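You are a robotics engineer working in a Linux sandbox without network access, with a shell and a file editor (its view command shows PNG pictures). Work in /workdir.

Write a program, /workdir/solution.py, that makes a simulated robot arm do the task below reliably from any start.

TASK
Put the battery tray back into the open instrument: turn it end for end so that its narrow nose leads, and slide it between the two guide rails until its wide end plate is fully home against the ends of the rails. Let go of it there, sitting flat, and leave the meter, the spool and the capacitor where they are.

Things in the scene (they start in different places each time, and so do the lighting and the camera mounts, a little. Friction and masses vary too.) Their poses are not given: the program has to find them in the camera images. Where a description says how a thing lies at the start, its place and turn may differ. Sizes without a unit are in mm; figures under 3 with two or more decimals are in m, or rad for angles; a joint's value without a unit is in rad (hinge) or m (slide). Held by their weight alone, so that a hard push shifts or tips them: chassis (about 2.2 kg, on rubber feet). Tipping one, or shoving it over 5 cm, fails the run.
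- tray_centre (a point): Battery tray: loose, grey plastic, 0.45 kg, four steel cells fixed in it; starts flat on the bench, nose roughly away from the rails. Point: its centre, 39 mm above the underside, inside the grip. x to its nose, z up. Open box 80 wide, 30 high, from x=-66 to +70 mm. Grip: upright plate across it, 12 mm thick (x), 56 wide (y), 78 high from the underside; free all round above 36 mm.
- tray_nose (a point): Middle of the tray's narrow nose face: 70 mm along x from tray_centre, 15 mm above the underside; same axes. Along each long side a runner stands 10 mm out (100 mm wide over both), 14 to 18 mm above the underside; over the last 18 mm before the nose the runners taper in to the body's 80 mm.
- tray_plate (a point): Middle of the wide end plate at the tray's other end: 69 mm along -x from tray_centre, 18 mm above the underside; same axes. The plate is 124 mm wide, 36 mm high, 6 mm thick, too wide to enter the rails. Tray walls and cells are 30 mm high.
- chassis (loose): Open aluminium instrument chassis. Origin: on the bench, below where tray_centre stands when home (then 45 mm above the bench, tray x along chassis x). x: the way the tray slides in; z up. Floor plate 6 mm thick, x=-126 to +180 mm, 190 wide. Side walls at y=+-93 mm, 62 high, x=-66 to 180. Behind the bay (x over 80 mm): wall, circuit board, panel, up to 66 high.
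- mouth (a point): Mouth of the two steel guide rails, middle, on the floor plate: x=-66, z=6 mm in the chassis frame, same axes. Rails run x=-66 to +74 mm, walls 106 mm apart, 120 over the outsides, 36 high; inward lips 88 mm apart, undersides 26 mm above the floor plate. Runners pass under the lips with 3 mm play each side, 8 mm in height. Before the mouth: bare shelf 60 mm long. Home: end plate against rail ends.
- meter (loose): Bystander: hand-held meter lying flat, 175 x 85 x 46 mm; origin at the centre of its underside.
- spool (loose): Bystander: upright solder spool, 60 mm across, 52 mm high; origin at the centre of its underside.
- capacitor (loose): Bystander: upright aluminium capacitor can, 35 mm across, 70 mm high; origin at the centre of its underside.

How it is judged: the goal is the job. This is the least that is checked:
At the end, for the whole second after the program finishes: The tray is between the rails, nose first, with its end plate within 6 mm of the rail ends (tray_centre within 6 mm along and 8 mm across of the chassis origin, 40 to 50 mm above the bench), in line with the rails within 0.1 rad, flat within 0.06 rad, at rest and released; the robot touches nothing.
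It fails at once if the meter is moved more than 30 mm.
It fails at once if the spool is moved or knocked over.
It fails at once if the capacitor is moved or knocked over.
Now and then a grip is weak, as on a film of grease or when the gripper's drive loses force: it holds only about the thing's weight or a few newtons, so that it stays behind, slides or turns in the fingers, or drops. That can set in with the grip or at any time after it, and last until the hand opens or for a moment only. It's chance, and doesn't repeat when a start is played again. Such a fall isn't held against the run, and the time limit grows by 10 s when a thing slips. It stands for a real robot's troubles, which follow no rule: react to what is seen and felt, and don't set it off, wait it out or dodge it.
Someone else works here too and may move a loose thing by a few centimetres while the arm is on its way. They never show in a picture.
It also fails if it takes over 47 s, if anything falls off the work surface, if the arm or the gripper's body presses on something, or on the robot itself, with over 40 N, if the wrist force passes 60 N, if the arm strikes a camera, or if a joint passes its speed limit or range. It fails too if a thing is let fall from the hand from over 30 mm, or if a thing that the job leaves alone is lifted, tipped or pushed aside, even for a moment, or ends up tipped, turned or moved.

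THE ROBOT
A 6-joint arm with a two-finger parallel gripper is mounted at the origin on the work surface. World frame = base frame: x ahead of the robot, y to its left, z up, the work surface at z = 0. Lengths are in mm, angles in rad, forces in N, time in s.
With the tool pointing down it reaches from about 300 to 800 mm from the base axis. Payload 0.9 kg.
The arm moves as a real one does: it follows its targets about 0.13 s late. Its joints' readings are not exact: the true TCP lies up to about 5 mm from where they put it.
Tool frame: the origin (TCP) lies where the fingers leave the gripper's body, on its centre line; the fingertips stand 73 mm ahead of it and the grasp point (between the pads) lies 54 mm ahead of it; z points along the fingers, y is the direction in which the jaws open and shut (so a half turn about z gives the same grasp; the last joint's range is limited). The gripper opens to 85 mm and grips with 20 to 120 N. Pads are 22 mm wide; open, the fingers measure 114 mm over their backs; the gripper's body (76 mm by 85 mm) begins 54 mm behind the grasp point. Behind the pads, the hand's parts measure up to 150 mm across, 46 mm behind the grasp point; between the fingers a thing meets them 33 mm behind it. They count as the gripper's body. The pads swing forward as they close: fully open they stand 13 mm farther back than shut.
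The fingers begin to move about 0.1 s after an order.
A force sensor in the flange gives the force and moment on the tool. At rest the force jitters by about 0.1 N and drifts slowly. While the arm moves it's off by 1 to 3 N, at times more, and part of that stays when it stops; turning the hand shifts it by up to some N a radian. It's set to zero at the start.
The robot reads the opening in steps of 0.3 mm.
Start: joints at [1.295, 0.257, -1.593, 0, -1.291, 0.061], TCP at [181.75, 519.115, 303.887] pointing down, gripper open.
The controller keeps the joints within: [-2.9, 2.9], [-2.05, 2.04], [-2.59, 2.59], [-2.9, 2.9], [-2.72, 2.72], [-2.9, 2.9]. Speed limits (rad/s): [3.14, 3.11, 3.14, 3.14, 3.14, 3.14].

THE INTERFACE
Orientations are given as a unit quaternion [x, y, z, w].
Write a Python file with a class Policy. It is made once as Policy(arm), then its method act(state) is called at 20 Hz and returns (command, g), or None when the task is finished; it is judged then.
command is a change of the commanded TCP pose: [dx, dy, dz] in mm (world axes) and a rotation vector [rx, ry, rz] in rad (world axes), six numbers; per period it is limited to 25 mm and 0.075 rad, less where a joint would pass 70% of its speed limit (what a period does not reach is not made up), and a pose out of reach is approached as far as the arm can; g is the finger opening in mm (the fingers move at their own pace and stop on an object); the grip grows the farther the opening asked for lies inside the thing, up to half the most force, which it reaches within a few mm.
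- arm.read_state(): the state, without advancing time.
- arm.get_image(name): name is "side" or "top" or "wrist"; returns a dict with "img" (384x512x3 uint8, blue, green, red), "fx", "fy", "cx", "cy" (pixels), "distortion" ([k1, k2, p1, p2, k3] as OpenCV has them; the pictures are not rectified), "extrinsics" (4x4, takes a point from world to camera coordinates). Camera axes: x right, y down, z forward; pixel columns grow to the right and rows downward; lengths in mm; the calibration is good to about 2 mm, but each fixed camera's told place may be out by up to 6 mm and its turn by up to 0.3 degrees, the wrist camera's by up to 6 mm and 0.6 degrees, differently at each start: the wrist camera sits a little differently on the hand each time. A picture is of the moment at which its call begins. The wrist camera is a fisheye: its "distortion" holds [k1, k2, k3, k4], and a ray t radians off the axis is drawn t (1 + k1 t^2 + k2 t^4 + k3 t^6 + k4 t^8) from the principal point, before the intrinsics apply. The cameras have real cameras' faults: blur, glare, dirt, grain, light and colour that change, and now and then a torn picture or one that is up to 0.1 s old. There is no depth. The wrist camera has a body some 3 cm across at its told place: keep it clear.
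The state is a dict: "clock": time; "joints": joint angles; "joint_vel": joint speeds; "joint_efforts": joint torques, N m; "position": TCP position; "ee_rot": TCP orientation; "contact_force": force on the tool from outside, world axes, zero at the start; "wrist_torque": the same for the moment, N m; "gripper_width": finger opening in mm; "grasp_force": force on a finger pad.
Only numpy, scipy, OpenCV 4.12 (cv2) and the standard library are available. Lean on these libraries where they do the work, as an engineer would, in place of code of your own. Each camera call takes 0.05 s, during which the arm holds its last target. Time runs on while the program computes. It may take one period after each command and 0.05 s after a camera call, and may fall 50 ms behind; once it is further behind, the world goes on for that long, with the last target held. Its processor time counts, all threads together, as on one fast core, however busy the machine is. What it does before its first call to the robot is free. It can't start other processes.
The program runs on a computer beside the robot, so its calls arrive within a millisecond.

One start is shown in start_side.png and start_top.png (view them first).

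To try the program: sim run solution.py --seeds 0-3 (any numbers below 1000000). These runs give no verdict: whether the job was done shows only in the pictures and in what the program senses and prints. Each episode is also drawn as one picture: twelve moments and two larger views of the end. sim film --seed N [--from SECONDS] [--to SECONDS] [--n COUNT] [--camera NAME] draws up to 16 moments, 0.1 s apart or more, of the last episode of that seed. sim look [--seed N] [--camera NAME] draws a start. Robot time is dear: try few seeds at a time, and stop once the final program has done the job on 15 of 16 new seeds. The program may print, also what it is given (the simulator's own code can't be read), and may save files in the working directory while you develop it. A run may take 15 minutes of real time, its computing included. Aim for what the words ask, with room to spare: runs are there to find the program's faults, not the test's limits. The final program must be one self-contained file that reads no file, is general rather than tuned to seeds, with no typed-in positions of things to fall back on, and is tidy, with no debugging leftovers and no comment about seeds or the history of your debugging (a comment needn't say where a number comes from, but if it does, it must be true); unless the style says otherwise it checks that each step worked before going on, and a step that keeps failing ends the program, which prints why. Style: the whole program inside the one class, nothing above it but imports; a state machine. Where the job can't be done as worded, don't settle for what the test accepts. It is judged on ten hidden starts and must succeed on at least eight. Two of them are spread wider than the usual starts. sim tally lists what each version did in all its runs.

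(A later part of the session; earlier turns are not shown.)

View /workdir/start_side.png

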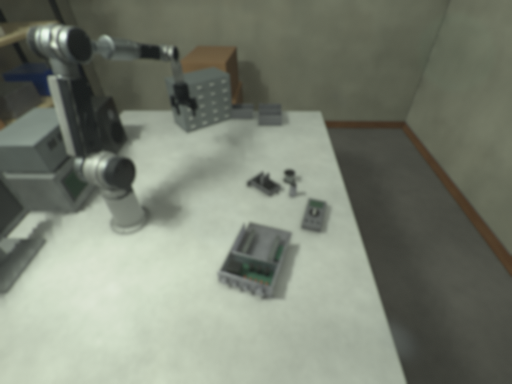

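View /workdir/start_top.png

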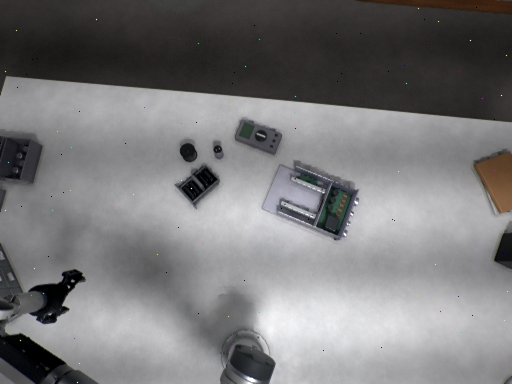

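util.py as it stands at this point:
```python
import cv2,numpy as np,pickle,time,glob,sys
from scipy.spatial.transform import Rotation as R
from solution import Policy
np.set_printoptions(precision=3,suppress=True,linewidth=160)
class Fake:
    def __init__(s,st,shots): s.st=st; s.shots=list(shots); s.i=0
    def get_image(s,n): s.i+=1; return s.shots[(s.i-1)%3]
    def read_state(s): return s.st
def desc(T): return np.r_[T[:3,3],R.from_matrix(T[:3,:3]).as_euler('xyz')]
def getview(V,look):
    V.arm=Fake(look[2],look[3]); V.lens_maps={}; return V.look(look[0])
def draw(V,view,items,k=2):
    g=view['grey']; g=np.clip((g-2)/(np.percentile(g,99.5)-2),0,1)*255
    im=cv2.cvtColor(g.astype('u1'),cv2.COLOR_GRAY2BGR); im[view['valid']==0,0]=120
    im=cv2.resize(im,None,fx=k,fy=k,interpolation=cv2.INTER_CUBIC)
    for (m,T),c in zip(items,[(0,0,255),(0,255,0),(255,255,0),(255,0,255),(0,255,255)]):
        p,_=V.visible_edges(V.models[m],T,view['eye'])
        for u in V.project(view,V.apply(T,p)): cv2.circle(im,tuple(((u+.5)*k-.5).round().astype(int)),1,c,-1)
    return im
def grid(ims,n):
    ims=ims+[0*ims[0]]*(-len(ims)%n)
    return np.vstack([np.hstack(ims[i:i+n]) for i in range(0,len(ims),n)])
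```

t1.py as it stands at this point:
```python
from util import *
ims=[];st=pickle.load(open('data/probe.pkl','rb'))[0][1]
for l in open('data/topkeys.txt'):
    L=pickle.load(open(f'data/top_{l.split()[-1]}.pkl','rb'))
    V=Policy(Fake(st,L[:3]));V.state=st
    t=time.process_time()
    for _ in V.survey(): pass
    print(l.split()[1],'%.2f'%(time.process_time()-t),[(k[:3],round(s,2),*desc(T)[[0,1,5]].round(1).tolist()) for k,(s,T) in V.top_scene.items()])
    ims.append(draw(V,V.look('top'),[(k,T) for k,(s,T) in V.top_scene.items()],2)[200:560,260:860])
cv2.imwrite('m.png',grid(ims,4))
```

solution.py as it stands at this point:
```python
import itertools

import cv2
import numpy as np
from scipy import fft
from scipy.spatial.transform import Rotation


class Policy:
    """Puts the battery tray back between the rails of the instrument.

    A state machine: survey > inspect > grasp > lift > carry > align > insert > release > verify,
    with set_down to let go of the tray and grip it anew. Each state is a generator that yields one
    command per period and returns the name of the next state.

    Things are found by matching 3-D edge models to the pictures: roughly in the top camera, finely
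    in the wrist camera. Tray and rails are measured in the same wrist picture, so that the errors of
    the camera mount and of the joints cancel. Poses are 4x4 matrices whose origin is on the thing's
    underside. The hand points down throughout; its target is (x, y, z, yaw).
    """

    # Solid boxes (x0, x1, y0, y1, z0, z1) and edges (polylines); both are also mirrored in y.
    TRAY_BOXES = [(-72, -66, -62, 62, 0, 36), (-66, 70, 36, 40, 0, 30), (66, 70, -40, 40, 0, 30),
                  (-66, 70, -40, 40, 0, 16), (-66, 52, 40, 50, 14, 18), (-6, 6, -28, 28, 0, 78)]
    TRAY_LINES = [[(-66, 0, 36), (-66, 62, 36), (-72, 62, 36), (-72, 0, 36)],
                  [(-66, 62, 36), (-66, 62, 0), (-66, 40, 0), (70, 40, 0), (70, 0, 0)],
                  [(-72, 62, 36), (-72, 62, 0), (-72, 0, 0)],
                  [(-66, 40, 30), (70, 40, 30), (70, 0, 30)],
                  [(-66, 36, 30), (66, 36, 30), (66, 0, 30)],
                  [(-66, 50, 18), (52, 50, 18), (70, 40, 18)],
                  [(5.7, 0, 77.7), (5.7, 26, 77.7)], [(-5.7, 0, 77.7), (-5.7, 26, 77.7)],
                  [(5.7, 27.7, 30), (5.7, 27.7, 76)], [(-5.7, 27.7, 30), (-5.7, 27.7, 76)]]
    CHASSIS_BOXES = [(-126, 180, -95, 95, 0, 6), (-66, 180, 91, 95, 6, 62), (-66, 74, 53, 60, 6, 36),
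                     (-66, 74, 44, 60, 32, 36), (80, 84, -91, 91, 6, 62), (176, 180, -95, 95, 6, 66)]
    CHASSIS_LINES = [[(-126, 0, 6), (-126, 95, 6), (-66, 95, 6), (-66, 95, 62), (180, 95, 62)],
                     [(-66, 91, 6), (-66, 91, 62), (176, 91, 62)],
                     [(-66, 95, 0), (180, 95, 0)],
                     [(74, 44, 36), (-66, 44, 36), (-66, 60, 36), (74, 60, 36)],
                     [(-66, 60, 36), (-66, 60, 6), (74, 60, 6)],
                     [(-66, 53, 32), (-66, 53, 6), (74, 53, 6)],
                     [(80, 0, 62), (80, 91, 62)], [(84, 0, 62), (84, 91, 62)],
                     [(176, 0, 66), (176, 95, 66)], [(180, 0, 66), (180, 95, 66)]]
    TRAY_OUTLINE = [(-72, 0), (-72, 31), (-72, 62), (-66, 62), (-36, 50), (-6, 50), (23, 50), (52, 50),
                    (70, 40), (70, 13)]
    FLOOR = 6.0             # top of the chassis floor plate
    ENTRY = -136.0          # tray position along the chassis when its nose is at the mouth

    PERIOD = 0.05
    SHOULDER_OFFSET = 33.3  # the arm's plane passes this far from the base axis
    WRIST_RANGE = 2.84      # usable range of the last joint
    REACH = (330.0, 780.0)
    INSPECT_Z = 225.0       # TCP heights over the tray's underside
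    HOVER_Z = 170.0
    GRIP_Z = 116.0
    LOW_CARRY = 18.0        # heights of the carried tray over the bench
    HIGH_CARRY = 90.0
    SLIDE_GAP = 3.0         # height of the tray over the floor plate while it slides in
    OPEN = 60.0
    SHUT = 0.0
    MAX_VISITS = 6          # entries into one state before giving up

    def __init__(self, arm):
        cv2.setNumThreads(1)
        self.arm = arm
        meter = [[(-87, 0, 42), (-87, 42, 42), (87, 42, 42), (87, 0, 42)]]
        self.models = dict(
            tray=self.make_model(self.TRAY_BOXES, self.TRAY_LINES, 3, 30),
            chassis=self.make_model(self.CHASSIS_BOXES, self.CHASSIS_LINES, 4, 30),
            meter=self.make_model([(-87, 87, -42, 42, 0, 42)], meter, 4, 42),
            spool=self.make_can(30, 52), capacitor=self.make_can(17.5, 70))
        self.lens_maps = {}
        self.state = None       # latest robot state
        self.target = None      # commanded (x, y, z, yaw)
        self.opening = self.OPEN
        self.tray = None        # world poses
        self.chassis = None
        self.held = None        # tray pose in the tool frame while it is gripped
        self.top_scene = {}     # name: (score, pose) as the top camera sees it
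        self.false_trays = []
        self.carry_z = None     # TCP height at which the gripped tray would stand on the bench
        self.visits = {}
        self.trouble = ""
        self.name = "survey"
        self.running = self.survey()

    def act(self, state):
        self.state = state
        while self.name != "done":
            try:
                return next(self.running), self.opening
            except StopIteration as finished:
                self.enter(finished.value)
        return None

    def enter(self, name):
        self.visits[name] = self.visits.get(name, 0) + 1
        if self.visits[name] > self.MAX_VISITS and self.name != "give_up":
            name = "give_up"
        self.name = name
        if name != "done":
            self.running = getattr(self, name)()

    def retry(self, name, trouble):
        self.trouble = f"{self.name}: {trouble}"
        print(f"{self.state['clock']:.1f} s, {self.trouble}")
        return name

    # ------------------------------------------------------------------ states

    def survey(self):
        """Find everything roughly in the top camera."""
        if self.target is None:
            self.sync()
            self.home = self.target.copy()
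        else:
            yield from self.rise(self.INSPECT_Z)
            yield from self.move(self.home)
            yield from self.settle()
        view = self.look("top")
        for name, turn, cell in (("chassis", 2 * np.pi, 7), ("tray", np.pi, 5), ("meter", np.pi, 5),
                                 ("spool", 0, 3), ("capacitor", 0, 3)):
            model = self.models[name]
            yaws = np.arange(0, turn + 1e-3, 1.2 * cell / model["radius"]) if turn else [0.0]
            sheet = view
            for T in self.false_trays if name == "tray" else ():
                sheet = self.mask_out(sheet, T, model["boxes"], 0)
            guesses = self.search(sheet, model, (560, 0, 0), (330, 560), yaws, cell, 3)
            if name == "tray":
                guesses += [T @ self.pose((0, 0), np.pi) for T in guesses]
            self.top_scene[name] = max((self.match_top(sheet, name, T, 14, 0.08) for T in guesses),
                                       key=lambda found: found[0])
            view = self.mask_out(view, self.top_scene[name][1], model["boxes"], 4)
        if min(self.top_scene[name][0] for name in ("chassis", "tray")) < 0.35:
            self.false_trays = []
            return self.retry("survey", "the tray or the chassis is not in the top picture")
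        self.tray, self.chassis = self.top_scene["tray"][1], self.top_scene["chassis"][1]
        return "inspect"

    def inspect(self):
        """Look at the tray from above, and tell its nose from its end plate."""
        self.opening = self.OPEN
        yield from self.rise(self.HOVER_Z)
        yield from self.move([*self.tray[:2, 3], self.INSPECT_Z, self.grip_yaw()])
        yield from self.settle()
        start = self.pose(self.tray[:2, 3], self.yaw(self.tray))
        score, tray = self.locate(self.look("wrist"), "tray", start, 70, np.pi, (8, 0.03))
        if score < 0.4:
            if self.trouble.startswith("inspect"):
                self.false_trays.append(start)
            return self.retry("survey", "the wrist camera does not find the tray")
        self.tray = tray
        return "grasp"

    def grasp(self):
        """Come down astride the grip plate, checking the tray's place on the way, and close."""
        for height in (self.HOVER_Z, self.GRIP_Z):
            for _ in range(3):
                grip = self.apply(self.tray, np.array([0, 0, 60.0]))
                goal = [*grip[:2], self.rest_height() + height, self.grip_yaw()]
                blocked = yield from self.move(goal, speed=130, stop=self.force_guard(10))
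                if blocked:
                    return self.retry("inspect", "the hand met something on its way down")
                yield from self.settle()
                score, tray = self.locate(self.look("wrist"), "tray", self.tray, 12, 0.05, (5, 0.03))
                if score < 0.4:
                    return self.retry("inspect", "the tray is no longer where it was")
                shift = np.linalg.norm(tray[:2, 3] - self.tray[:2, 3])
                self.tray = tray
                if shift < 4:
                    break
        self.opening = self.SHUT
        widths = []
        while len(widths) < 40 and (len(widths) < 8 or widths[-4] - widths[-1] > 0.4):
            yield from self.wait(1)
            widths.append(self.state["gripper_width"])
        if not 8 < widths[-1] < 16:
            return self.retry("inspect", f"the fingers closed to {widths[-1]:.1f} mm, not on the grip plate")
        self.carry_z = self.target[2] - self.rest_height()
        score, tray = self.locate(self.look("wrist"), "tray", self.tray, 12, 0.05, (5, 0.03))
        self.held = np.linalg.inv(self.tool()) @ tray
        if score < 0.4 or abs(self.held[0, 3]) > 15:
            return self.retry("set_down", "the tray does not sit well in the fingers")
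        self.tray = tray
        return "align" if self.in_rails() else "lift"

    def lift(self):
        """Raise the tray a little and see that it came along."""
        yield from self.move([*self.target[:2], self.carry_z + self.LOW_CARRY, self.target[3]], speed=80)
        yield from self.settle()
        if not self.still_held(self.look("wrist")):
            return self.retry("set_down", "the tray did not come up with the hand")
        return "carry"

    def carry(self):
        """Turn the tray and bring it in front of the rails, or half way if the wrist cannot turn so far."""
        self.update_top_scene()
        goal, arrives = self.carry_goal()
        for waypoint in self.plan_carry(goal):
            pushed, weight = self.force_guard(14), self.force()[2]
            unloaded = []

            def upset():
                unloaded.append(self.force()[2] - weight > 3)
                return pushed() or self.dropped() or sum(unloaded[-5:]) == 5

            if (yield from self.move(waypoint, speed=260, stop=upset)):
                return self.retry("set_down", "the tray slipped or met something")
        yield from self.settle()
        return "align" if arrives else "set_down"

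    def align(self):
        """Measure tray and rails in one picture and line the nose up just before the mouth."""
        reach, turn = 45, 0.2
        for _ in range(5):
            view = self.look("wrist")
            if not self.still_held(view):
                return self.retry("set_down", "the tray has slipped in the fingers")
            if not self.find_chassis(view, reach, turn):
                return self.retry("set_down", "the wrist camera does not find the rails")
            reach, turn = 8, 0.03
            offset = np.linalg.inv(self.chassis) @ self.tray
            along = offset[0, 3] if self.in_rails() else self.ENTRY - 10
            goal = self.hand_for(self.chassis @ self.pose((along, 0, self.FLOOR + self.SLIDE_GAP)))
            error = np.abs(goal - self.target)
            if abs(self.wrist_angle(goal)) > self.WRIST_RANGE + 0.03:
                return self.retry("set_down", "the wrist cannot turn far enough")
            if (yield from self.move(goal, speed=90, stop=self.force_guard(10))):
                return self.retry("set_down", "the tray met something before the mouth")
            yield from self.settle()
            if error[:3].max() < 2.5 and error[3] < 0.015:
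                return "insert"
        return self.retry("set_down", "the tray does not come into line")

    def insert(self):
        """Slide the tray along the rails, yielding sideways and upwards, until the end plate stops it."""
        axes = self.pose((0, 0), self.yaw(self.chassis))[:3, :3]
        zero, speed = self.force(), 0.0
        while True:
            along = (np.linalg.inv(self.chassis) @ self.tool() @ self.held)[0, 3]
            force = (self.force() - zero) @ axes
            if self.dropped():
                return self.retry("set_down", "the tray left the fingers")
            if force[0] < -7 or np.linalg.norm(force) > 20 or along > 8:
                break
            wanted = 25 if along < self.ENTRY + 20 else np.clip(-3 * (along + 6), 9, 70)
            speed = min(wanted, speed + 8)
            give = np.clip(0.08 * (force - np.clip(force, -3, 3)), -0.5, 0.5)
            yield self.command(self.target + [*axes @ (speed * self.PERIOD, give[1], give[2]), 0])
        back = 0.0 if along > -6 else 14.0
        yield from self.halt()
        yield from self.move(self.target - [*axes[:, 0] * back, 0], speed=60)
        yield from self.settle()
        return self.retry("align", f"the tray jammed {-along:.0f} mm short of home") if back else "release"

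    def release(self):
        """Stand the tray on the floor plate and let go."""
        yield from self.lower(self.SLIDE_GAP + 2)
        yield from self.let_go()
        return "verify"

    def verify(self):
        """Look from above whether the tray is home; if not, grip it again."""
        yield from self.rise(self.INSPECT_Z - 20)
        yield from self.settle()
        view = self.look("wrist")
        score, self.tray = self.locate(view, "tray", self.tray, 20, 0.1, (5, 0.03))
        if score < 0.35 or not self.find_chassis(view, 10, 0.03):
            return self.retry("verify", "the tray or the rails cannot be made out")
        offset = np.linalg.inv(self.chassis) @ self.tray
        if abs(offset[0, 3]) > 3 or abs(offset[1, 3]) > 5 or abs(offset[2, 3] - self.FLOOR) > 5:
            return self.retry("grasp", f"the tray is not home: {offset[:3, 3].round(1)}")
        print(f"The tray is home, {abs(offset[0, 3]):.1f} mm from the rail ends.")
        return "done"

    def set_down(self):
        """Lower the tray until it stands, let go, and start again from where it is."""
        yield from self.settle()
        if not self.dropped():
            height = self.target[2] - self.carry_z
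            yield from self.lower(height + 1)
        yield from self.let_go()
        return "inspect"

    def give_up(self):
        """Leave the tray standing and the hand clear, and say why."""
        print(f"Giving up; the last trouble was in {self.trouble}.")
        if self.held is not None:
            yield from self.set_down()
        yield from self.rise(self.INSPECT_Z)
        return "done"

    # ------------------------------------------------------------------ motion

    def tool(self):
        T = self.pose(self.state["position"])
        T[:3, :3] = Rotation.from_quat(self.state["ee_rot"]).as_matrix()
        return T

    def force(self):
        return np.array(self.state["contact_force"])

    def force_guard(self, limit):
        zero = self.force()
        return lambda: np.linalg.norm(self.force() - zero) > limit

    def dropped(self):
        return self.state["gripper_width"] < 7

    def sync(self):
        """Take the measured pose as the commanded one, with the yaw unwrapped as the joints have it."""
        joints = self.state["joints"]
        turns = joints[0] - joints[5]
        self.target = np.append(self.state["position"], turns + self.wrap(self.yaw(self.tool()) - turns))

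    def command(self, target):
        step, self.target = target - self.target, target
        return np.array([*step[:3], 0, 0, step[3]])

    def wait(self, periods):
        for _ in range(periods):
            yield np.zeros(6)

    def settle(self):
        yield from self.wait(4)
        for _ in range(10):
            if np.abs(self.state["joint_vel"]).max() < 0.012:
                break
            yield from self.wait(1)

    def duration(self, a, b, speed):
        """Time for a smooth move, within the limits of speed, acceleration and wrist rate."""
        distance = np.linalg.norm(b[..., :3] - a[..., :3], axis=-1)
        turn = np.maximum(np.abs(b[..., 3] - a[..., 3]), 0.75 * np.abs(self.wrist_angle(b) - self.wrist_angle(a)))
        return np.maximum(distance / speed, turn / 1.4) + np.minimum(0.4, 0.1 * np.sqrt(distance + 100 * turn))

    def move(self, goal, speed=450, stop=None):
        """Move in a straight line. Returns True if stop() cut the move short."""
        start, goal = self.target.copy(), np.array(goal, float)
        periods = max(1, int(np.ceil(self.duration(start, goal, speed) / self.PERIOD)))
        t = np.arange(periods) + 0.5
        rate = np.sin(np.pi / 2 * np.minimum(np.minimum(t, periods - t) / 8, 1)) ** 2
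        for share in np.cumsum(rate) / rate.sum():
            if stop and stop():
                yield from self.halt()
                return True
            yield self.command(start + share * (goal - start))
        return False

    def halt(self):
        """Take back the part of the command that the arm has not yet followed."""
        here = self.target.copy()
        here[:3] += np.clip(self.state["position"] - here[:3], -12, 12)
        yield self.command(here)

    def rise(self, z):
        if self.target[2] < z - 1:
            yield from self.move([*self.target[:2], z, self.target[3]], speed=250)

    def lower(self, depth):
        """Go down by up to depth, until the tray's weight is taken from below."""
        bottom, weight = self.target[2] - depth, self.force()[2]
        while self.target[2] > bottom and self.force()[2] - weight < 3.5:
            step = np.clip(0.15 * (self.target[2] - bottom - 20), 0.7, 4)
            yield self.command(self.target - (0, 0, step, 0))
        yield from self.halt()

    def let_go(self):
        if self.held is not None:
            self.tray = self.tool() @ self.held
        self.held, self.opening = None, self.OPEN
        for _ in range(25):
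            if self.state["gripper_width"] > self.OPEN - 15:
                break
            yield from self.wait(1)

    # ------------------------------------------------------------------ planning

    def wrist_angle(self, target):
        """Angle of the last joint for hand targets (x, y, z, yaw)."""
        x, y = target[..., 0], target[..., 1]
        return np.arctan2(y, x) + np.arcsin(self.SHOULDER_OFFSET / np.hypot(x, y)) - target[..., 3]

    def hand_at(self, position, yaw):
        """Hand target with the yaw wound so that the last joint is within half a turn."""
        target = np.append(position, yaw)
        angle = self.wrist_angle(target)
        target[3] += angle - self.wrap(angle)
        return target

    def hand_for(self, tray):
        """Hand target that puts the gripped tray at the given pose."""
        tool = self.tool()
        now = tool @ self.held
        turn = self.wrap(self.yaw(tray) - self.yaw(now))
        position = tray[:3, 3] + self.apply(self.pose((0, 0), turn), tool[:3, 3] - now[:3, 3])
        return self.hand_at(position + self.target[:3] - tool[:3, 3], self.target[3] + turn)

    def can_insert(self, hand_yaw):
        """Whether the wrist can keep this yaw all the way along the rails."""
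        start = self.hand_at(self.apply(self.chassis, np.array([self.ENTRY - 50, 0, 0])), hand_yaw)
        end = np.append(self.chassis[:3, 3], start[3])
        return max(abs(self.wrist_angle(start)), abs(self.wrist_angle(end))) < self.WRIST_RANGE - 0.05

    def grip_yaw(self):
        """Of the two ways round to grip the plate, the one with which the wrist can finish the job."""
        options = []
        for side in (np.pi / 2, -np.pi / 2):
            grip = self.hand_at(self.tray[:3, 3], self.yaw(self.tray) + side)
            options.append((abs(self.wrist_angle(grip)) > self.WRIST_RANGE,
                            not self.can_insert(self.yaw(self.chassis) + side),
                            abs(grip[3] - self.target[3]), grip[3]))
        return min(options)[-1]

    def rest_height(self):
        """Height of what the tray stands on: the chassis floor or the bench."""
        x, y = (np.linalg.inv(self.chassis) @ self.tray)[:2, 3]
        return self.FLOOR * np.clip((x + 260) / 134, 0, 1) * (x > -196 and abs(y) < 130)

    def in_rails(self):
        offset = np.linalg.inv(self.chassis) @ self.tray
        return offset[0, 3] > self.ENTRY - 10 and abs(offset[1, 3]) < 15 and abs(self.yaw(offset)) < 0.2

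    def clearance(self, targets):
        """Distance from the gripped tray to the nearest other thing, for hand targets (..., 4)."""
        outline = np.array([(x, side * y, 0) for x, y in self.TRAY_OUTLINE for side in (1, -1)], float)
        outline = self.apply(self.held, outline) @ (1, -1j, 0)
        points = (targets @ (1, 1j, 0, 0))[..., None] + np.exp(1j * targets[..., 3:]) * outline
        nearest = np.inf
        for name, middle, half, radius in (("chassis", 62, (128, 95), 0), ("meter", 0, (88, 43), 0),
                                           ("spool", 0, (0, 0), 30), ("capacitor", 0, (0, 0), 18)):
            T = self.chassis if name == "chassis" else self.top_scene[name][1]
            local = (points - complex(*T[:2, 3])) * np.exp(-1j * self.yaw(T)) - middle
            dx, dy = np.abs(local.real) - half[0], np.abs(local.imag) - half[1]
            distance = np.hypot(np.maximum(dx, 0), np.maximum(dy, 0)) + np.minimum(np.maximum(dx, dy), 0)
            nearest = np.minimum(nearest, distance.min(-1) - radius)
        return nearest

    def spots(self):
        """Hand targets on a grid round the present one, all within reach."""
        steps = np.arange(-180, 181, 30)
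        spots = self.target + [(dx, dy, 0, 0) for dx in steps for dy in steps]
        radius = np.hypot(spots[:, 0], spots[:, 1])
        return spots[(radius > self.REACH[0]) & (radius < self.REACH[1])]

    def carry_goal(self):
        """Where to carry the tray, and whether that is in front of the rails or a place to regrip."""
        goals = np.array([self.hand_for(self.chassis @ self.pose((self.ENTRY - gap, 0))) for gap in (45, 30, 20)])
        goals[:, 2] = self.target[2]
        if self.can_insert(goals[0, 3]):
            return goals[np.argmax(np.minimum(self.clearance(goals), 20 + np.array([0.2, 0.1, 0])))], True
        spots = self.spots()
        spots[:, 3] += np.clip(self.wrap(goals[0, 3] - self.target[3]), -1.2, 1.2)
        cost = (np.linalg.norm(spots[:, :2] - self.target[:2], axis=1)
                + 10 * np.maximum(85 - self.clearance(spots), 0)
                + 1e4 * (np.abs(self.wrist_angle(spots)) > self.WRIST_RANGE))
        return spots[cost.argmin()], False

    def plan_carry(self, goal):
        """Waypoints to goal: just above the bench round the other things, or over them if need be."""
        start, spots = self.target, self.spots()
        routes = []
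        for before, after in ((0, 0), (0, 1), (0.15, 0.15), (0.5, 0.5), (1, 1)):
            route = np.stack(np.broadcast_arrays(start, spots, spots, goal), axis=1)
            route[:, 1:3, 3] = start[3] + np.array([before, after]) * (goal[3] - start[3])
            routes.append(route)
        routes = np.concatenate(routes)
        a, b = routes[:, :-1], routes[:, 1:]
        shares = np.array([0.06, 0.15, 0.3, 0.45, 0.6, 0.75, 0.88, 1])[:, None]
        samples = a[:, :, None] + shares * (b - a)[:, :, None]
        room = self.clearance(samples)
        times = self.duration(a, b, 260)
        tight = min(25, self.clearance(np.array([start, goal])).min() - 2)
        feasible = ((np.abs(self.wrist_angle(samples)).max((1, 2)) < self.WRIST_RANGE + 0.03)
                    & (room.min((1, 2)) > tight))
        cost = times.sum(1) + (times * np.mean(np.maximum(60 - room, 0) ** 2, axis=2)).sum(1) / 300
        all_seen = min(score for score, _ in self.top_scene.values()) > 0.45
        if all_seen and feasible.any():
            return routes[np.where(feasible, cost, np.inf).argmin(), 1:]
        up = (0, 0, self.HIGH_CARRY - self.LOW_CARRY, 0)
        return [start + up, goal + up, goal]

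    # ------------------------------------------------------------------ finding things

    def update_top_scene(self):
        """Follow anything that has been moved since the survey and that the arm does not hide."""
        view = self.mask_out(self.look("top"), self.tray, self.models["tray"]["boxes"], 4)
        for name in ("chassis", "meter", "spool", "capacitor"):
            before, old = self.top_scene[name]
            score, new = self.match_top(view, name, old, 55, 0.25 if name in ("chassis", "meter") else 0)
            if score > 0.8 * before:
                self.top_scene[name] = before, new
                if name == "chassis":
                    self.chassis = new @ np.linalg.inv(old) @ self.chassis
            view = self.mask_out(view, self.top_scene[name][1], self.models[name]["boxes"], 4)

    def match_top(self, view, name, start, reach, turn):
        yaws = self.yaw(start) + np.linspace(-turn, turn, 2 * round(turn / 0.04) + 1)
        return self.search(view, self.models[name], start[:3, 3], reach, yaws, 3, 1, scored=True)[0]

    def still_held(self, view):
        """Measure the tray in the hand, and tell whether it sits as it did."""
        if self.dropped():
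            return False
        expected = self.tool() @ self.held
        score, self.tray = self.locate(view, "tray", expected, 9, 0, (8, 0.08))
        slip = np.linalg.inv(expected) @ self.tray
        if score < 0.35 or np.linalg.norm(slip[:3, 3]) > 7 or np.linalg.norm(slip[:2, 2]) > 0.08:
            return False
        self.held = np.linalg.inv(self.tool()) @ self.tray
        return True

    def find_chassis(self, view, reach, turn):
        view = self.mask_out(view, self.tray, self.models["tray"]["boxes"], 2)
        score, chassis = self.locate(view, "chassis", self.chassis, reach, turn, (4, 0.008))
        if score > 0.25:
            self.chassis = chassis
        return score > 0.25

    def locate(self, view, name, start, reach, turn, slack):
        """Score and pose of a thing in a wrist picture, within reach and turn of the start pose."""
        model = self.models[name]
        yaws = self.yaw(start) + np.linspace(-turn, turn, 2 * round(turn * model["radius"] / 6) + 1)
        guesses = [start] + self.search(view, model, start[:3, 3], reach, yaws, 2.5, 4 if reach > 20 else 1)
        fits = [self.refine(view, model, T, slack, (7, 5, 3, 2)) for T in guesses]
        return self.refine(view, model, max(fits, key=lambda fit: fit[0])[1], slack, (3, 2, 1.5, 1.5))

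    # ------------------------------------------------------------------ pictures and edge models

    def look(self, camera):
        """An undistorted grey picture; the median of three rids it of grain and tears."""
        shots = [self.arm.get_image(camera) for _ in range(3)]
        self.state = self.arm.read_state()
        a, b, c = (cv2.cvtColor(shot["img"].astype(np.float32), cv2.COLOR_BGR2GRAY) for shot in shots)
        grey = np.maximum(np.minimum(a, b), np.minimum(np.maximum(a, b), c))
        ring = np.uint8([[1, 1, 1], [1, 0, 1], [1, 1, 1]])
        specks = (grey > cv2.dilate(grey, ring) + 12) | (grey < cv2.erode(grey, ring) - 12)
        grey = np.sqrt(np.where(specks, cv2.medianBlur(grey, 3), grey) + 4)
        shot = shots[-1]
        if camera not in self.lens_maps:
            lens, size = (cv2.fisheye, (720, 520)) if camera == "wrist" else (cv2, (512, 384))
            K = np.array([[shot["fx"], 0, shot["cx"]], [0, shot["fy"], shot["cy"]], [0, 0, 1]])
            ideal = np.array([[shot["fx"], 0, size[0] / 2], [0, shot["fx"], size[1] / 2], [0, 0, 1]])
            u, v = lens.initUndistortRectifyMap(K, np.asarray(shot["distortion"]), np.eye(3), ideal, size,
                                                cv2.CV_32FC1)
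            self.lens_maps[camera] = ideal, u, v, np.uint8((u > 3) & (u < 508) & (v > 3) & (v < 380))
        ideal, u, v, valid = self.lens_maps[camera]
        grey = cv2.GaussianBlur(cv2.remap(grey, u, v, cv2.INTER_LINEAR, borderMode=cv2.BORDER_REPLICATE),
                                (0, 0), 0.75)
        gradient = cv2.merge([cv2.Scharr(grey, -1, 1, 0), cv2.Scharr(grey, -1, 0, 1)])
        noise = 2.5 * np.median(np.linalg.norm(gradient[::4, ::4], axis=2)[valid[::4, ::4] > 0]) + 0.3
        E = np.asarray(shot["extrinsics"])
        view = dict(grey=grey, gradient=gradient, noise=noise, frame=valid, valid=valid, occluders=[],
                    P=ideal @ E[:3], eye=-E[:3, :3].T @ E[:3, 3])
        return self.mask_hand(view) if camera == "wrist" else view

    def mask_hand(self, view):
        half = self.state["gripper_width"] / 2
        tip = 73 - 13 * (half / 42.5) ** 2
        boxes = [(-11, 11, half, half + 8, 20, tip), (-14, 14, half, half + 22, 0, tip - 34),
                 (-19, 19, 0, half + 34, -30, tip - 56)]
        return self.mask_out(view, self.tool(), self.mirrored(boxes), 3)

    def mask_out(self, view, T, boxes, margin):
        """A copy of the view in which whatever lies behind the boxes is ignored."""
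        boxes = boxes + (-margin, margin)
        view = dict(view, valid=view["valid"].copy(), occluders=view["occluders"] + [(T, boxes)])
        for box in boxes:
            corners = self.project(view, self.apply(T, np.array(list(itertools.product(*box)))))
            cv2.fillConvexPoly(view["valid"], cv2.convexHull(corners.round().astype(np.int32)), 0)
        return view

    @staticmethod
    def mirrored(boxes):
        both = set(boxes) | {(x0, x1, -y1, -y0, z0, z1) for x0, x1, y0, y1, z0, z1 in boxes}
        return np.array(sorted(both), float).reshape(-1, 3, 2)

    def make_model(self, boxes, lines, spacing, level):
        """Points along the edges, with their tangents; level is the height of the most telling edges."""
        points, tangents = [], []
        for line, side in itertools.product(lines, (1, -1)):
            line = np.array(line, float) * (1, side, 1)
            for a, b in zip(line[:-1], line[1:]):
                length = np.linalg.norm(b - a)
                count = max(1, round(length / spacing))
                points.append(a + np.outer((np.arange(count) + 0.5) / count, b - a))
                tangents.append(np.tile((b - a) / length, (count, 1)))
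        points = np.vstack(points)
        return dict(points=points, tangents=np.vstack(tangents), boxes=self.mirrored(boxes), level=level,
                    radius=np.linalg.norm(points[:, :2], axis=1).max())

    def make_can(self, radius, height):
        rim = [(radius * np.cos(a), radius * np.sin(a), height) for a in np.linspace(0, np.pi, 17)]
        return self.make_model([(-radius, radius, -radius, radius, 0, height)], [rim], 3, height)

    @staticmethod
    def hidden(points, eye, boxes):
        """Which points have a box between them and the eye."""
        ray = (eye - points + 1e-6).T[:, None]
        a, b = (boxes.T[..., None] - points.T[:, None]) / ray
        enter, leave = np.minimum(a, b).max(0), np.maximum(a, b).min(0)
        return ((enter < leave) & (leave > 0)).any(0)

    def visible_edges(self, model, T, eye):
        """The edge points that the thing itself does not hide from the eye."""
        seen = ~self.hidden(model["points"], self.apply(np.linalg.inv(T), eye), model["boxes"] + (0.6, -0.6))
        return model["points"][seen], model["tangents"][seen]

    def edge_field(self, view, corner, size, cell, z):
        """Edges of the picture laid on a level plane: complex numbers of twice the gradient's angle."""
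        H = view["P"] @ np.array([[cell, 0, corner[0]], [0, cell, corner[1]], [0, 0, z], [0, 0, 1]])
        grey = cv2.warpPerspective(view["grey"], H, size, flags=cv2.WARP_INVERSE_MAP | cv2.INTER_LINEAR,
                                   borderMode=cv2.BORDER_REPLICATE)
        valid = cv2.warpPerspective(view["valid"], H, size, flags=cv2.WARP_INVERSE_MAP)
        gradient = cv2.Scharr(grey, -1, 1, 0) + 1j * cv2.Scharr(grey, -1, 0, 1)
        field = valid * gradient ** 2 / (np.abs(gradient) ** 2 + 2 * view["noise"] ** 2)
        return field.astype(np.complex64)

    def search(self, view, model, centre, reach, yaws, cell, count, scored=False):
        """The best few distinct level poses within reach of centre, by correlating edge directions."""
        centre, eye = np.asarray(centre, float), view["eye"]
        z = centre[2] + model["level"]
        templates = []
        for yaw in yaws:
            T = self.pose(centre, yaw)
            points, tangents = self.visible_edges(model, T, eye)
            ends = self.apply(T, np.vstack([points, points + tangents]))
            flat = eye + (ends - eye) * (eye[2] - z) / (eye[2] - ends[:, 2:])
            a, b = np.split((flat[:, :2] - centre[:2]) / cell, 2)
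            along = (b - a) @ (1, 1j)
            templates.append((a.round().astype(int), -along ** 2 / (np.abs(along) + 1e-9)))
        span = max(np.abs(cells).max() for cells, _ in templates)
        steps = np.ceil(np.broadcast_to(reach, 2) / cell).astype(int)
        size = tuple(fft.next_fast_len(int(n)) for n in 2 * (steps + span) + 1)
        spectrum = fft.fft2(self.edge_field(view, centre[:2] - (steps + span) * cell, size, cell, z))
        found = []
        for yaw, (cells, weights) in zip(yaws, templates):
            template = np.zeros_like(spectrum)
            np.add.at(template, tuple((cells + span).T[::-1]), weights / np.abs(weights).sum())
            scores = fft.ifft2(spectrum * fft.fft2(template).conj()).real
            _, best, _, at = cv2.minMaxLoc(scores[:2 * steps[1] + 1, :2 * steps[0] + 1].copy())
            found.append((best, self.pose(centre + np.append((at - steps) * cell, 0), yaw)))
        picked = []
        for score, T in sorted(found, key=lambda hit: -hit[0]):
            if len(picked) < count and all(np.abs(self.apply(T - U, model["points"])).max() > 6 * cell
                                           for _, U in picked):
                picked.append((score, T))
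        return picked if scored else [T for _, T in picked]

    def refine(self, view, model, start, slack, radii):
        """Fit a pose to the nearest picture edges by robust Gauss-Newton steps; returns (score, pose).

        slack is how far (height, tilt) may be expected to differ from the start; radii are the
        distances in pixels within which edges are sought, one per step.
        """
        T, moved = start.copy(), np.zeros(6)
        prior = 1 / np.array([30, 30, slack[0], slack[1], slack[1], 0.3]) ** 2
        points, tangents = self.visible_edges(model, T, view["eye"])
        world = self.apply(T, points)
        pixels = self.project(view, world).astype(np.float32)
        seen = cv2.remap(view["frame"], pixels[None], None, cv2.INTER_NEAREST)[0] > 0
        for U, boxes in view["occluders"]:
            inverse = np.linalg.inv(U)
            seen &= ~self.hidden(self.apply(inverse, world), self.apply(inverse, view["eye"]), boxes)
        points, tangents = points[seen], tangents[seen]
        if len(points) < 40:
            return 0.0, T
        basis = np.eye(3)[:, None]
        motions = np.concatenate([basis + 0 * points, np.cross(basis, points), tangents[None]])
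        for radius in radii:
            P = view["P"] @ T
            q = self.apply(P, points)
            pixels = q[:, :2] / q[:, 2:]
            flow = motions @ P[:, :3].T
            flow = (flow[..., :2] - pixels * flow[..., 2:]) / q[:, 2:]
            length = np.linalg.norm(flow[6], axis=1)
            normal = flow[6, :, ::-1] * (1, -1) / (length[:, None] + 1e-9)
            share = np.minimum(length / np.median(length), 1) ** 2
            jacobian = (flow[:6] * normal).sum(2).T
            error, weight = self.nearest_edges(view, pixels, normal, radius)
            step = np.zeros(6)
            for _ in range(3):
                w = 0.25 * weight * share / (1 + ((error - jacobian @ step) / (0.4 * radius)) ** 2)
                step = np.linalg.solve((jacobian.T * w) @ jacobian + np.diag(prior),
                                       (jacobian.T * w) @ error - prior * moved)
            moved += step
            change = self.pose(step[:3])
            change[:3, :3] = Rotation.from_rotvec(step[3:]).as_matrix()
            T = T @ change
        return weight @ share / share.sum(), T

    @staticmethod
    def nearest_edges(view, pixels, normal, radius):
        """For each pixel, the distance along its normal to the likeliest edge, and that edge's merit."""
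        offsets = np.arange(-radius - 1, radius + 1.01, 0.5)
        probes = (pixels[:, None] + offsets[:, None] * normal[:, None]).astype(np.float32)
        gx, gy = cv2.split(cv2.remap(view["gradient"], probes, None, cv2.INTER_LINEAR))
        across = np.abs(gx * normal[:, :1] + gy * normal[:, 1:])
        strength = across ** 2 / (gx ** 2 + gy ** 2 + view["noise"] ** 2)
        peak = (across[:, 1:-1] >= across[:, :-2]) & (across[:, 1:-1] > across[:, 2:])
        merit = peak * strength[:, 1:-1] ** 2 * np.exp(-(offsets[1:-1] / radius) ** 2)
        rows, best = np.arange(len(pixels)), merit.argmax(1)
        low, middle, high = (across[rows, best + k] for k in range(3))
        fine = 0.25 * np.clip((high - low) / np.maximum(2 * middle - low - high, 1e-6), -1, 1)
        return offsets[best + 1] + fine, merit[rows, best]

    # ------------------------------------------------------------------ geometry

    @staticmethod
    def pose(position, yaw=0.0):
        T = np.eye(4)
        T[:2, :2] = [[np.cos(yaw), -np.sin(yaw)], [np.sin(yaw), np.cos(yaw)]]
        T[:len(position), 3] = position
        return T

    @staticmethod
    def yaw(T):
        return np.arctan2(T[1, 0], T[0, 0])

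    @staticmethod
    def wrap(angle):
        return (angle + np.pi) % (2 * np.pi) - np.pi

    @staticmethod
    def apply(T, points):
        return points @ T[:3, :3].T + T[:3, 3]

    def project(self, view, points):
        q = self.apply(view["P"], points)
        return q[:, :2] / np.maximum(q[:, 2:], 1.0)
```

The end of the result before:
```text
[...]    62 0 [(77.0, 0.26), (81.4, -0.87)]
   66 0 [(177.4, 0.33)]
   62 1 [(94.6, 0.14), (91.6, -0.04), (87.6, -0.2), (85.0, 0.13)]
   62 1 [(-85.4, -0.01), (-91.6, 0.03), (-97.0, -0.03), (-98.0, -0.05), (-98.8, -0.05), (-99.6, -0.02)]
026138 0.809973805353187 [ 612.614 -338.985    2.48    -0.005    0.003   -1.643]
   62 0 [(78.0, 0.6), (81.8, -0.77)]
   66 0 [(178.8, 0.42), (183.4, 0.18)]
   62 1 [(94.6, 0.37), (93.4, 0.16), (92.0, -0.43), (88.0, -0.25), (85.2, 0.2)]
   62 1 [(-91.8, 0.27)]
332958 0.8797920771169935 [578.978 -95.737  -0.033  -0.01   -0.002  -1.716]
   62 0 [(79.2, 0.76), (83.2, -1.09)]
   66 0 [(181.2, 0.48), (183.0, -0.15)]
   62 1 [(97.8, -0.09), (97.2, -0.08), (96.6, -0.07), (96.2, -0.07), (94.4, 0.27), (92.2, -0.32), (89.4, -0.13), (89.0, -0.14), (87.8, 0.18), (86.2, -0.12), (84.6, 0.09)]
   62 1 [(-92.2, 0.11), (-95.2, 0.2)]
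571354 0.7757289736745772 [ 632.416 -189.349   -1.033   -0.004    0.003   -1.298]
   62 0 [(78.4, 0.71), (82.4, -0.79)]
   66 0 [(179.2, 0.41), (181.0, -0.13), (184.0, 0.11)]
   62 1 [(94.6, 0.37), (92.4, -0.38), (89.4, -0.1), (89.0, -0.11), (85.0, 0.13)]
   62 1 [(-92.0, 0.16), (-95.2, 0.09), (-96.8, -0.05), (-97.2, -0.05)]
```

```bash
cd /workdir; cat > ed.py <<'E'
s=open('solution.py').read()
def rep(a,b):
    global s
    assert s.count(a)==1,(a,s.count(a)); s=s.replace(a,b)
def between(a,b,new):
    global s
    i=s.index(a); j=s.index(b,i); s=s[:i]+new+s[j:]
def save(): open('solution.py','w').write(s)
E
python3 - <<'E'
from ed import *
between('    TRAY_BOXES =','    TRAY_OUTLINE','''    TRAY_BOXES = [(-72, -66, -62, 62, 0, 36), (-66, -62, -40, 40, 0, 30), (-66, 70, 36, 40, 0, 30),
                  (66, 70, -40, 40, 0, 30), (-66, 70, -40, 40, 0, 16), (-66, 52, 40, 50, 14, 18),
                  (-6, 6, -28, 28, 0, 78)]
    TRAY_LINES = [[(-66, 0, 36), (-66, 62, 36), (-72, 62, 36), (-72, 0, 36)],
                  [(-66, 62, 36), (-66, 62, 0), (-66, 40, 0)],
                  [(-72, 62, 36), (-72, 62, 0), (-72, 0, 0)],
                  [(-66, 40, 30), (70, 40, 30), (70, 0, 30)],
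                  [(-62, 0, 30), (-62, 36, 30), (66, 36, 30), (66, 0, 30)],
                  [(-66, 50, 18), (52, 50, 18), (70, 40, 18)],
                  [(5.7, 0, 77.7), (5.7, 26, 77.7)], [(-5.7, 0, 77.7), (-5.7, 26, 77.7)],
                  [(5.7, 27.7, 30), (5.7, 27.7, 76)], [(-5.7, 27.7, 30), (-5.7, 27.7, 76)],
                  [(-4.5, 27.5, 77.5), (4.5, 27.5, 77.5)]]
    CHASSIS_BOXES = [(-126, 180, -95, 95, 0, 6), (-66, 180, 92, 94.5, 6, 62), (-66, 74, 53, 60, 6, 36),
                     (-66, 74, 44, 60, 32, 36), (80, 84, -92, 92, 6, 58), (180, 184, -100, 100, 0, 66)]
    CHASSIS_LINES = [[(-126, 0, 6), (-126, 95, 6), (-66, 95, 6)],
                     [(-66, 94.5, 6), (-66, 94.5, 62), (180, 94.5, 62)],
                     [(-66, 92, 62), (180, 92, 62)],
                     [(-66, 95, 0), (180, 95, 0)],
                     [(74, 44, 36), (-66, 44, 36), (-66, 60, 36), (74, 60, 36)],
                     [(-66, 60, 36), (-66, 60, 6), (74, 60, 6)],
                     [(-66, 53, 32), (-66, 53, 6), (74, 53, 6)],
                     [(80, 0, 58), (80, 92, 58)], [(84, 0, 58), (84, 92, 58)],
                     [(180, 0, 66), (180, 100, 66)], [(184, 0, 66), (184, 100, 66)]]
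''')
between('    def locate(','    # ------------------------------------------------------------------ pictures','''    def locate(self, view, name, start, reach, turn, tilt=0.01):
        """Score and pose of a thing in a wrist picture, within reach and turn of the start pose."""
        model = self.models[name]
        yaws = self.yaw(start) + np.linspace(-turn, turn, 2 * round(turn * model["radius"] / 6) + 1)
        guesses = self.search(view, model, start[:3, 3], reach, yaws, 2.5, 4 if reach > 20 else 1)
        guesses.append(self.pose(start[:3, 3], self.yaw(start)))
        best = self.best_fit(view, model, guesses, 0.01, (7, 5, 3, 2))[1]
        nudges = [self.pose(step) for step in ((0, 0), (2.5, 0), (-2.5, 0), (0, 2.5), (0, -2.5))]
        return self.best_fit(view, model, [best @ nudge for nudge in nudges], tilt, (4, 3, 2, 1.5, 1.5))

    def best_fit(self, view, model, guesses, tilt, radii):
        return max((self.refine(view, model, T, tilt, radii) for T in guesses), key=lambda fit: fit[0])

    def plate_evidence(self, view, tray):
        """How well the picture bears out the parts of the end plate that stand out past the runners."""
        model = self.models["tray"]
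        ears = np.abs(model["points"][:, 1]) > 50.5
        ears = dict(model, points=model["points"][ears], tangents=model["tangents"][ears])
        return self.refine(view, ears, tray, 0.01, (4,), least=8)[0]

''')
rep('def refine(self, view, model, start, slack, radii):','def refine(self, view, model, start, tilt, radii, least=40):')
rep('len(points) < 40','len(points) < least')
rep('''slack is how far (height, tilt) may be expected to differ from the start; radii are the
        distances in pixels within which edges are sought, one per step.''','''tilt is how far it may be expected to lean from the start; radii are the distances in pixels
        within which edges are sought, one per step.''')
rep('[30, 30, slack[0], slack[1], slack[1], 0.3]','[30, 30, 5, tilt, tilt, 0.3]')
import ed
for a in [', (8, 0.03))',', (5, 0.03))',', (4, 0.008))']: ed.s=ed.s.replace(a,')')
rep('9, 0, (8, 0.08))','9, 0, 0.04)')
save()
E
cat > t4.py <<'E'
from util import *
V=Policy(None)
for fn in sorted(glob.glob('data/run_*.pkl')):
    if len(sys.argv)>1 and not any(k in fn for k in sys.argv[1:]): continue
    L=pickle.load(open(fn,'rb'));print(fn)
    for i,name,start,a,r,tray in L['fits'][:11]+L['fits'][11:][-2:]:
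        lk=L['looks'][i];v=getview(V,lk)
        if name=='chassis': v=V.mask_out(v,last,V.models['tray']['boxes'],2)
        t=time.process_time()
        s,T=V.locate(v,name,start,a[0],a[1],0.04 if a[1]==0 else .01)
        t=time.process_time()-t
        if name=='tray':
            last=T; print('  ',i,lk[1][:5],'tray %.2f (%.2f)'%(s,r[0]),desc(T),(np.linalg.inv(V.tool())@T)[:3,3].round(1),'ears %.2f %.2f'%(V.plate_evidence(v,T),V.plate_evidence(v,T@V.pose((0,0),np.pi))),'%.2fs'%t)
        else: print('  ',i,lk[1][:5],'chas %.2f (%.2f)'%(s,r[0]),desc(T),desc(np.linalg.inv(T)@last),'%.2fs'%t)
E
OMP_NUM_THREADS=1 python3 t4.py;  OMP_NUM_THREADS=1 python3 t1.py
```

```text
data/run_026138.pkl
   1 inspe tray 0.75 (0.73) [617.808 237.502   2.249  -0.004   0.001  -1.092] [ -2.3   5.8 224.7] ears 0.78 0.08 0.42s
   2 grasp tray 0.74 (0.73) [618.088 237.206   2.22   -0.002   0.003  -1.09 ] [ -0.3   0.5 168.4] ears 0.82 0.07 0.10s
   3 grasp tray 0.69 (0.69) [618.146 236.966   2.452  -0.008   0.008  -1.093] [ -0.5   0.2 114.2] ears 0.83 0.04 0.06s
   4 grasp tray 0.70 (0.68) [619.315 235.405   2.446  -0.007   0.001  -1.087] [ -0.4   2.  114.3] ears 0.83 0.03 0.06s
   5 lift tray 0.74 (0.72) [618.534 235.028  19.464  -0.01    0.006  -1.089] [ -0.5   2.1 114.4] ears 0.87 0.04 0.05s
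   7 align tray 0.77 (0.76) [ 628.786 -159.154   20.339   -0.009    0.004   -1.64 ] [ -0.5   2.1 114.5] ears 0.86 0.01 0.05s
   7 align chas 0.53 (0.49) [ 613.273 -339.657    1.501   -0.009    0.003   -1.643] [-181.215    2.227   18.247    0.001    0.001    0.004] 0.16s
   8 align tray 0.75 (0.74) [ 623.828 -193.853   10.845   -0.01     0.004   -1.643] [ -0.5   2.1 114.6] ears 0.79 0.19 0.05s
   8 align chas 0.59 (0.53) [ 613.076 -339.664    1.753   -0.009    0.005   -1.643] [-146.25     0.149    8.375   -0.001   -0.001   -0.   ] 0.08s
   9 verif tray 0.73 (0.72) [ 613.214 -338.418    8.244   -0.017    0.004   -1.642] [ -0.6   0.9 197.2] ears 0.67 0.20 0.07s
   9 verif chas 0.78 (0.57) [ 612.615 -338.124    2.148   -0.006    0.002   -1.644] [ 0.239  0.58   6.099 -0.011  0.002  0.001] 0.11s
data/run_332263.pkl
   1 inspe tray 0.84 (0.84) [530.742 386.944  -0.392  -0.007   0.009  -1.279] [-10.2   5.6 227.3] ears 0.81 0.19 0.34s
   2 grasp tray 0.78 (0.79) [530.816 386.409  -0.279  -0.005  -0.009  -1.277] [ -0.8   0.2 170.9] ears 0.81 0.19 0.09s
   3 grasp tray 0.76 (0.75) [531.524 385.928   0.058   0.001  -0.002  -1.279] [  0.    0.3 116.6] ears 0.70 0.06 0.07s
   4 grasp tray 0.77 (0.75) [532.353 384.547  -0.023   0.004  -0.     -1.28 ] [  0.1   1.9 116.8] ears 0.70 0.05 0.07s
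   5 lift tray 0.77 (0.76) [531.946 384.08   16.917   0.012  -0.002  -1.28 ] [  0.4   2.  117. ] ears 0.67 0.22 0.08s
   7 align tray 0.75 (0.73) [638.517 -42.51   18.026  -0.004   0.016  -1.848] [ -0.3   1.7 116.8] ears 0.78 0.00 0.06s
   7 align chas 0.58 (0.58) [ 576.589 -221.403   -0.716    0.001    0.008   -1.855] [-189.219    9.254   17.311   -0.005    0.009    0.007] 0.18s
   8 align tray 0.74 (0.72) [617.298 -81.577   7.974  -0.001   0.018  -1.855] [ -0.2   1.6 117. ] ears 0.77 0.26 0.08s
   8 align chas 0.60 (0.58) [ 575.873 -222.266   -0.818   -0.006    0.006   -1.858] [-146.713   -0.205    7.897    0.005    0.012    0.003] 0.11s
   9 verif tray 0.72 (0.71) [ 575.776 -220.884    6.259   -0.004    0.009   -1.859] [ -0.3   0.1 199. ] ears 0.67 0.52 0.08s
   9 verif chas 0.63 (0.53) [ 575.85  -220.39     0.476   -0.004    0.012   -1.858] [ 0.425  0.046  5.789 -0.    -0.003 -0.001] 0.10s
data/run_332958.pkl
   1 inspe tray 0.82 (0.81) [471.255 352.864   0.105   0.002  -0.008  -1.772] [-14.4  24.7 226.2] ears 0.78 0.28 0.32s
   2 grasp tray 0.80 (0.78) [470.969 353.089   0.481   0.004  -0.003  -1.773] [ -0.3   0.9 170.1] ears 0.86 0.08 0.09s
   3 grasp tray 0.76 (0.75) [470.451 353.179   0.777  -0.005  -0.003  -1.773] [ -0.5   0.5 116. ] ears 0.86 0.06 0.06s
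   4 grasp tray 0.77 (0.73) [470.139 350.028   0.787  -0.003  -0.     -1.778] [ -0.5   4.  116.1] ears 0.83 0.07 0.05s
   5 lift tray 0.80 (0.77) [470.434 349.122  17.64    0.027  -0.003  -1.777] [  0.7   4.  116.3] ears 0.77 0.09 0.07s
   7 align tray 0.78 (0.75) [613.04   91.588  18.84    0.029  -0.002  -1.723] [  0.8   3.9 116.2] ears 0.71 0.26 0.06s
   7 align chas 0.55 (0.51) [579.045 -97.269   1.395  -0.009  -0.005  -1.714] [-191.68     6.625   18.49     0.038    0.003   -0.01 ] 0.17s
   8 align tray 0.78 (0.76) [599.826  48.905   9.462   0.03   -0.002  -1.715] [  0.8   3.9 116.4] ears 0.71 0.13 0.06s
   8 align chas 0.61 (0.57) [578.738 -97.014   1.116  -0.009  -0.005  -1.715] [-147.386   -0.174    9.154    0.039    0.003   -0.   ] 0.10s
   9 verif tray 0.72 (0.71) [578.809 -96.009   6.745   0.004  -0.003  -1.715] [  1.    2.7 198.5] ears 0.65 0.45 0.10s
   9 verif chas 0.78 (0.57) [579.386 -96.057   0.758  -0.001  -0.006  -1.716] [ 0.072 -0.584  5.986  0.005  0.003  0.   ] 0.11s
data/run_533081.pkl
   1 inspe tray 0.80 (0.62) [547.36  246.699  -1.039  -0.004  -0.008  -2.484] [  1.2 -29.2 226.8] ears 0.69 0.16 0.33s
   2 grasp tray 0.59 (0.63) [546.213 244.816  -1.427  -0.001   0.009   0.658] [ -0.6  -2.5 172.1] ears 0.07 0.65 0.06s
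   3 grasp tray 0.55 (0.58) [544.834 243.426  -0.297   0.     -0.002   0.66 ] [ -0.3  -3.9 117. ] ears 0.02 0.57 0.06s
   4 grasp tray 0.58 (0.61) [546.903 245.097  -0.43    0.003   0.001   0.652] [ -0.3  -1.3 117.2] ears 0.03 0.60 0.06s
   5 lift tray 0.59 (0.61) [547.468 245.218  12.887   0.014   0.015   0.649] [ -0.6  -0.2 121.1] ears 0.04 0.61 0.06s
   7 align tray 0.58 (0.59) [ 469.674 -175.438   13.18     0.051    0.014   -1.43 ] [  0.7  -0.1 121.6] ears 0.01 0.37 0.06s
   7 align chas 0.60 (0.57) [ 483.025 -362.965   -0.046   -0.001    0.001   -1.404] [-187.157   17.904   13.084    0.051    0.013   -0.026] 0.19s
   8 align tray 0.51 (0.59) [ 459.225 -227.239    5.091    0.066   -0.014   -1.395] [  0.6   7.9 125.2] ears 0.01 0.43 0.06s
   8 align chas 0.61 (0.59) [ 482.946 -362.975   -0.068    0.006   -0.      -1.405] [-137.788   -0.899    5.225    0.06    -0.014    0.009] 0.09s
   9 align tray 0.56 (0.58) [ 456.96  -210.603   10.05     0.048    0.014   -1.4  ] [  0.6  -0.1 121.7] ears 0.01 0.35 0.05s
   9 align chas 0.63 (0.61) [ 482.909 -363.146   -0.083    0.006   -0.002   -1.404] [-154.713   -0.134   10.464    0.041    0.016    0.004] 0.17s
   18 align tray 0.51 (0.59) [ 459.494 -226.88     5.964    0.065   -0.014   -1.395] [  0.6   7.8 125.2] ears 0.02 0.41 0.05s
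   18 align chas 0.61 (0.58) [ 482.921 -363.343   -0.086    0.006   -0.001   -1.404] [-138.453   -0.387    6.192    0.059   -0.013    0.009] 0.09s
data/run_571354.pkl
   1 inspe tray 0.77 (0.77) [475.304 151.831  -1.298  -0.007   0.003  -0.755] [-11.    8.4 227.6] ears 0.80 0.10 0.31s
   2 grasp tray 0.77 (0.77) [475.546 151.652  -0.692  -0.003   0.006  -0.757] [ -0.8  -0.1 171.3] ears 0.79 0.08 0.07s
   3 grasp tray 0.74 (0.75) [476.399 152.037  -0.187   0.013   0.01   -0.758] [  0.3  -0.  116.8] ears 0.68 0.03 0.06s
   4 grasp tray 0.75 (0.66) [473.826 154.637  -0.1     0.008  -0.005  -0.754] [  0.1  -4.  116.9] ears 0.72 0.02 0.07s
   5 lift tray 0.75 (0.77) [473.306 154.351  16.936   0.017  -0.008  -0.754] [  0.4  -3.8 117.2] ears 0.75 0.11 0.06s
   6 inspe tray 0.82 (0.79) [472.215 154.408  -1.185  -0.008   0.005  -0.755] [ -1.4  -4.9 226.5] ears 0.80 0.11 0.29s
   7 grasp tray 0.76 (0.78) [472.833 154.274  -0.631  -0.003   0.007  -0.756] [ -0.7   1.4 171.3] ears 0.79 0.06 0.08s
   8 grasp tray 0.75 (0.74) [473.623 154.461  -0.268   0.012   0.009  -0.757] [  0.1   0.2 116.9] ears 0.70 0.03 0.07s
   9 grasp tray 0.74 (0.77) [471.058 157.247  -0.103   0.009  -0.005  -0.753] [  0.1  -3.9 116.9] ears 0.72 0.03 0.06s
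   10 lift tray 0.75 (0.77) [470.44  157.017  16.8     0.018   0.008  -0.756] [  0.3  -3.8 117.3] ears 0.74 0.09 0.06s
   12 align tray 0.70 (0.70) [586.058  -3.538  17.876  -0.001   0.008  -1.318] [ -0.5  -4.  117.2] ears 0.85 0.03 0.05s
   21 verif tray 0.67 (0.65) [ 631.133 -189.427    5.089   -0.003    0.006   -1.299] [ -0.2  -6.9 200. ] ears 0.76 0.62 0.07s
   21 verif chas 0.72 (0.55) [ 632.402 -188.769   -0.86    -0.004    0.002   -1.298] [ 0.28  -1.424  5.944  0.001  0.004 -0.001] 0.08s
0: 0.84 [('cha', 0.55, 583.0, -220.0, -1.9), ('tra', 0.49, 544.0, 385.0, -1.3), ('met', 0.62, 825.0, 68.0, 1.4), ('spo', 0.85, 743.0, 294.0, -0.1), ('cap', 0.44, 761.0, 132.0, 0.1)]
1: 1.07 [('cha', 0.64, 633.0, -176.0, -1.3), ('tra', 0.74, 477.0, 165.0, -0.8), ('met', 0.67, 820.0, -35.0, 1.6), ('spo', 0.9, 707.0, 324.0, -0.0), ('cap', 0.94, 725.0, 165.0, 0.1)]
2: 0.95 [('cha', 0.65, 557.0, -347.0, -1.8), ('tra', 0.74, 480.0, 360.0, 1.1), ('met', 0.77, 808.0, 36.0, 1.4), ('spo', 0.77, 746.0, 321.0, 0.0), ('cap', 0.92, 725.0, 219.0, 0.1)]
3: 0.97 [('cha', 0.68, 540.0, -288.0, -1.5), ('tra', 0.75, 432.0, 268.0, -1.6), ('met', 0.79, 810.0, -28.0, 1.8), ('spo', 0.72, 725.0, 345.0, 0.0), ('cap', 0.91, 752.0, 162.0, -0.1)]
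4: 1.16 [('cha', 0.63, 527.0, -301.0, -1.9), ('tra', 0.71, 493.0, 203.0, -2.2), ('met', 0.67, 810.0, 12.0, 1.4), ('spo', 0.88, 719.0, 360.0, -0.0), ('cap', 0.89, 749.0, 225.0, -0.1)]
5: 0.85 [('cha', 0.67, 507.0, -126.0, -1.7), ('tra', 0.73, 439.0, 183.0, -0.8), ('met', 0.77, 788.0, 17.0, 1.3), ('spo', 0.71, 686.0, 321.0, -0.1), ('cap', 0.95, 761.0, 198.0, 0.1)]
6: 1.08 [('cha', 0.65, 616.0, -340.0, -1.6), ('tra', 0.7, 617.0, 243.0, -1.1), ('met', 0.65, 830.0, -20.0, 1.9), ('spo', 0.94, 722.0, 285.0, -0.0), ('cap', 0.93, 749.0, 195.0, -0.0)]
7: 0.83 [('cha', 0.73, 543.0, -196.0, -1.7), ('tra', 0.76, 470.0, 363.0, 2.9), ('met', 0.84, 755.0, -10.0, 1.6), ('spo', 0.81, 767.0, 291.0, 0.0), ('cap', 0.93, 704.0, 165.0, -0.1)]
8: 0.82 [('cha', 0.64, 542.0, -207.0, -1.4), ('tra', 0.76, 475.0, 178.0, 0.8), ('met', 0.66, 787.0, 42.0, 1.3), ('spo', 0.95, 680.0, 297.0, 0.0), ('cap', 0.93, 707.0, 135.0, -0.1)]
9: 0.80 [('cha', 0.66, 490.0, -348.0, -1.4), ('tra', 0.69, 571.0, 260.0, -2.5), ('met', 0.71, 762.0, 5.0, 1.6), ('spo', 0.85, 758.0, 288.0, -0.1), ('cap', 0.91, 713.0, 171.0, 0.1)]
10: 0.82 [('cha', 0.56, 524.0, -211.0, -1.8), ('tra', 0.72, 460.0, 123.0, -0.6), ('met', 0.68, 770.0, 3.0, 1.3), ('spo', 0.92, 686.0, 303.0, -0.1), ('cap', 0.94, 728.0, 216.0, 0.1)]
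11: 0.81 [('cha', 0.69, 570.0, -323.0, -1.9), ('tra', 0.67, 457.0, 217.0, -0.2), ('met', 0.68, 745.0, 0.0, 1.5), ('spo', 0.9, 713.0, 279.0, 0.0), ('cap', 0.9, 728.0, 138.0, -0.1)]
12: 0.80 [('cha', 0.76, 483.0, -253.0, -1.8), ('tra', 0.78, 571.0, 228.0, -2.8), ('met', 0.79, 823.0, 7.0, 1.6), ('spo', 0.91, 686.0, 351.0, -0.0), ('cap', 0.93, 737.0, 195.0, 0.0)]
13: 0.82 [('cha', 0.55, 589.0, -85.0, -1.7), ('tra', 0.59, 490.0, 371.0, -1.8), ('met', 0.77, 810.0, 12.0, 1.4), ('spo', 0.78, 704.0, 294.0, -0.1), ('cap', 0.91, 731.0, 183.0, 0.1)]
14: 0.86 [('cha', 0.72, 613.0, -124.0, -1.4), ('tra', 0.74, 452.0, 113.0, -2.0), ('met', 0.78, 818.0, 15.0, 1.6), ('spo', 0.81, 674.0, 345.0, 0.0), ('cap', 0.94, 722.0, 171.0, 0.1)]
15: 0.98 [('cha', 0.76, 566.0, -263.0, -1.9), ('tra', 0.75, 575.0, 243.0, 0.6), ('met', 0.83, 765.0, 33.0, 1.5), ('spo', 0.91, 695.0, 309.0, 0.0), ('cap', 0.94, 725.0, 177.0, -0.1)]
```

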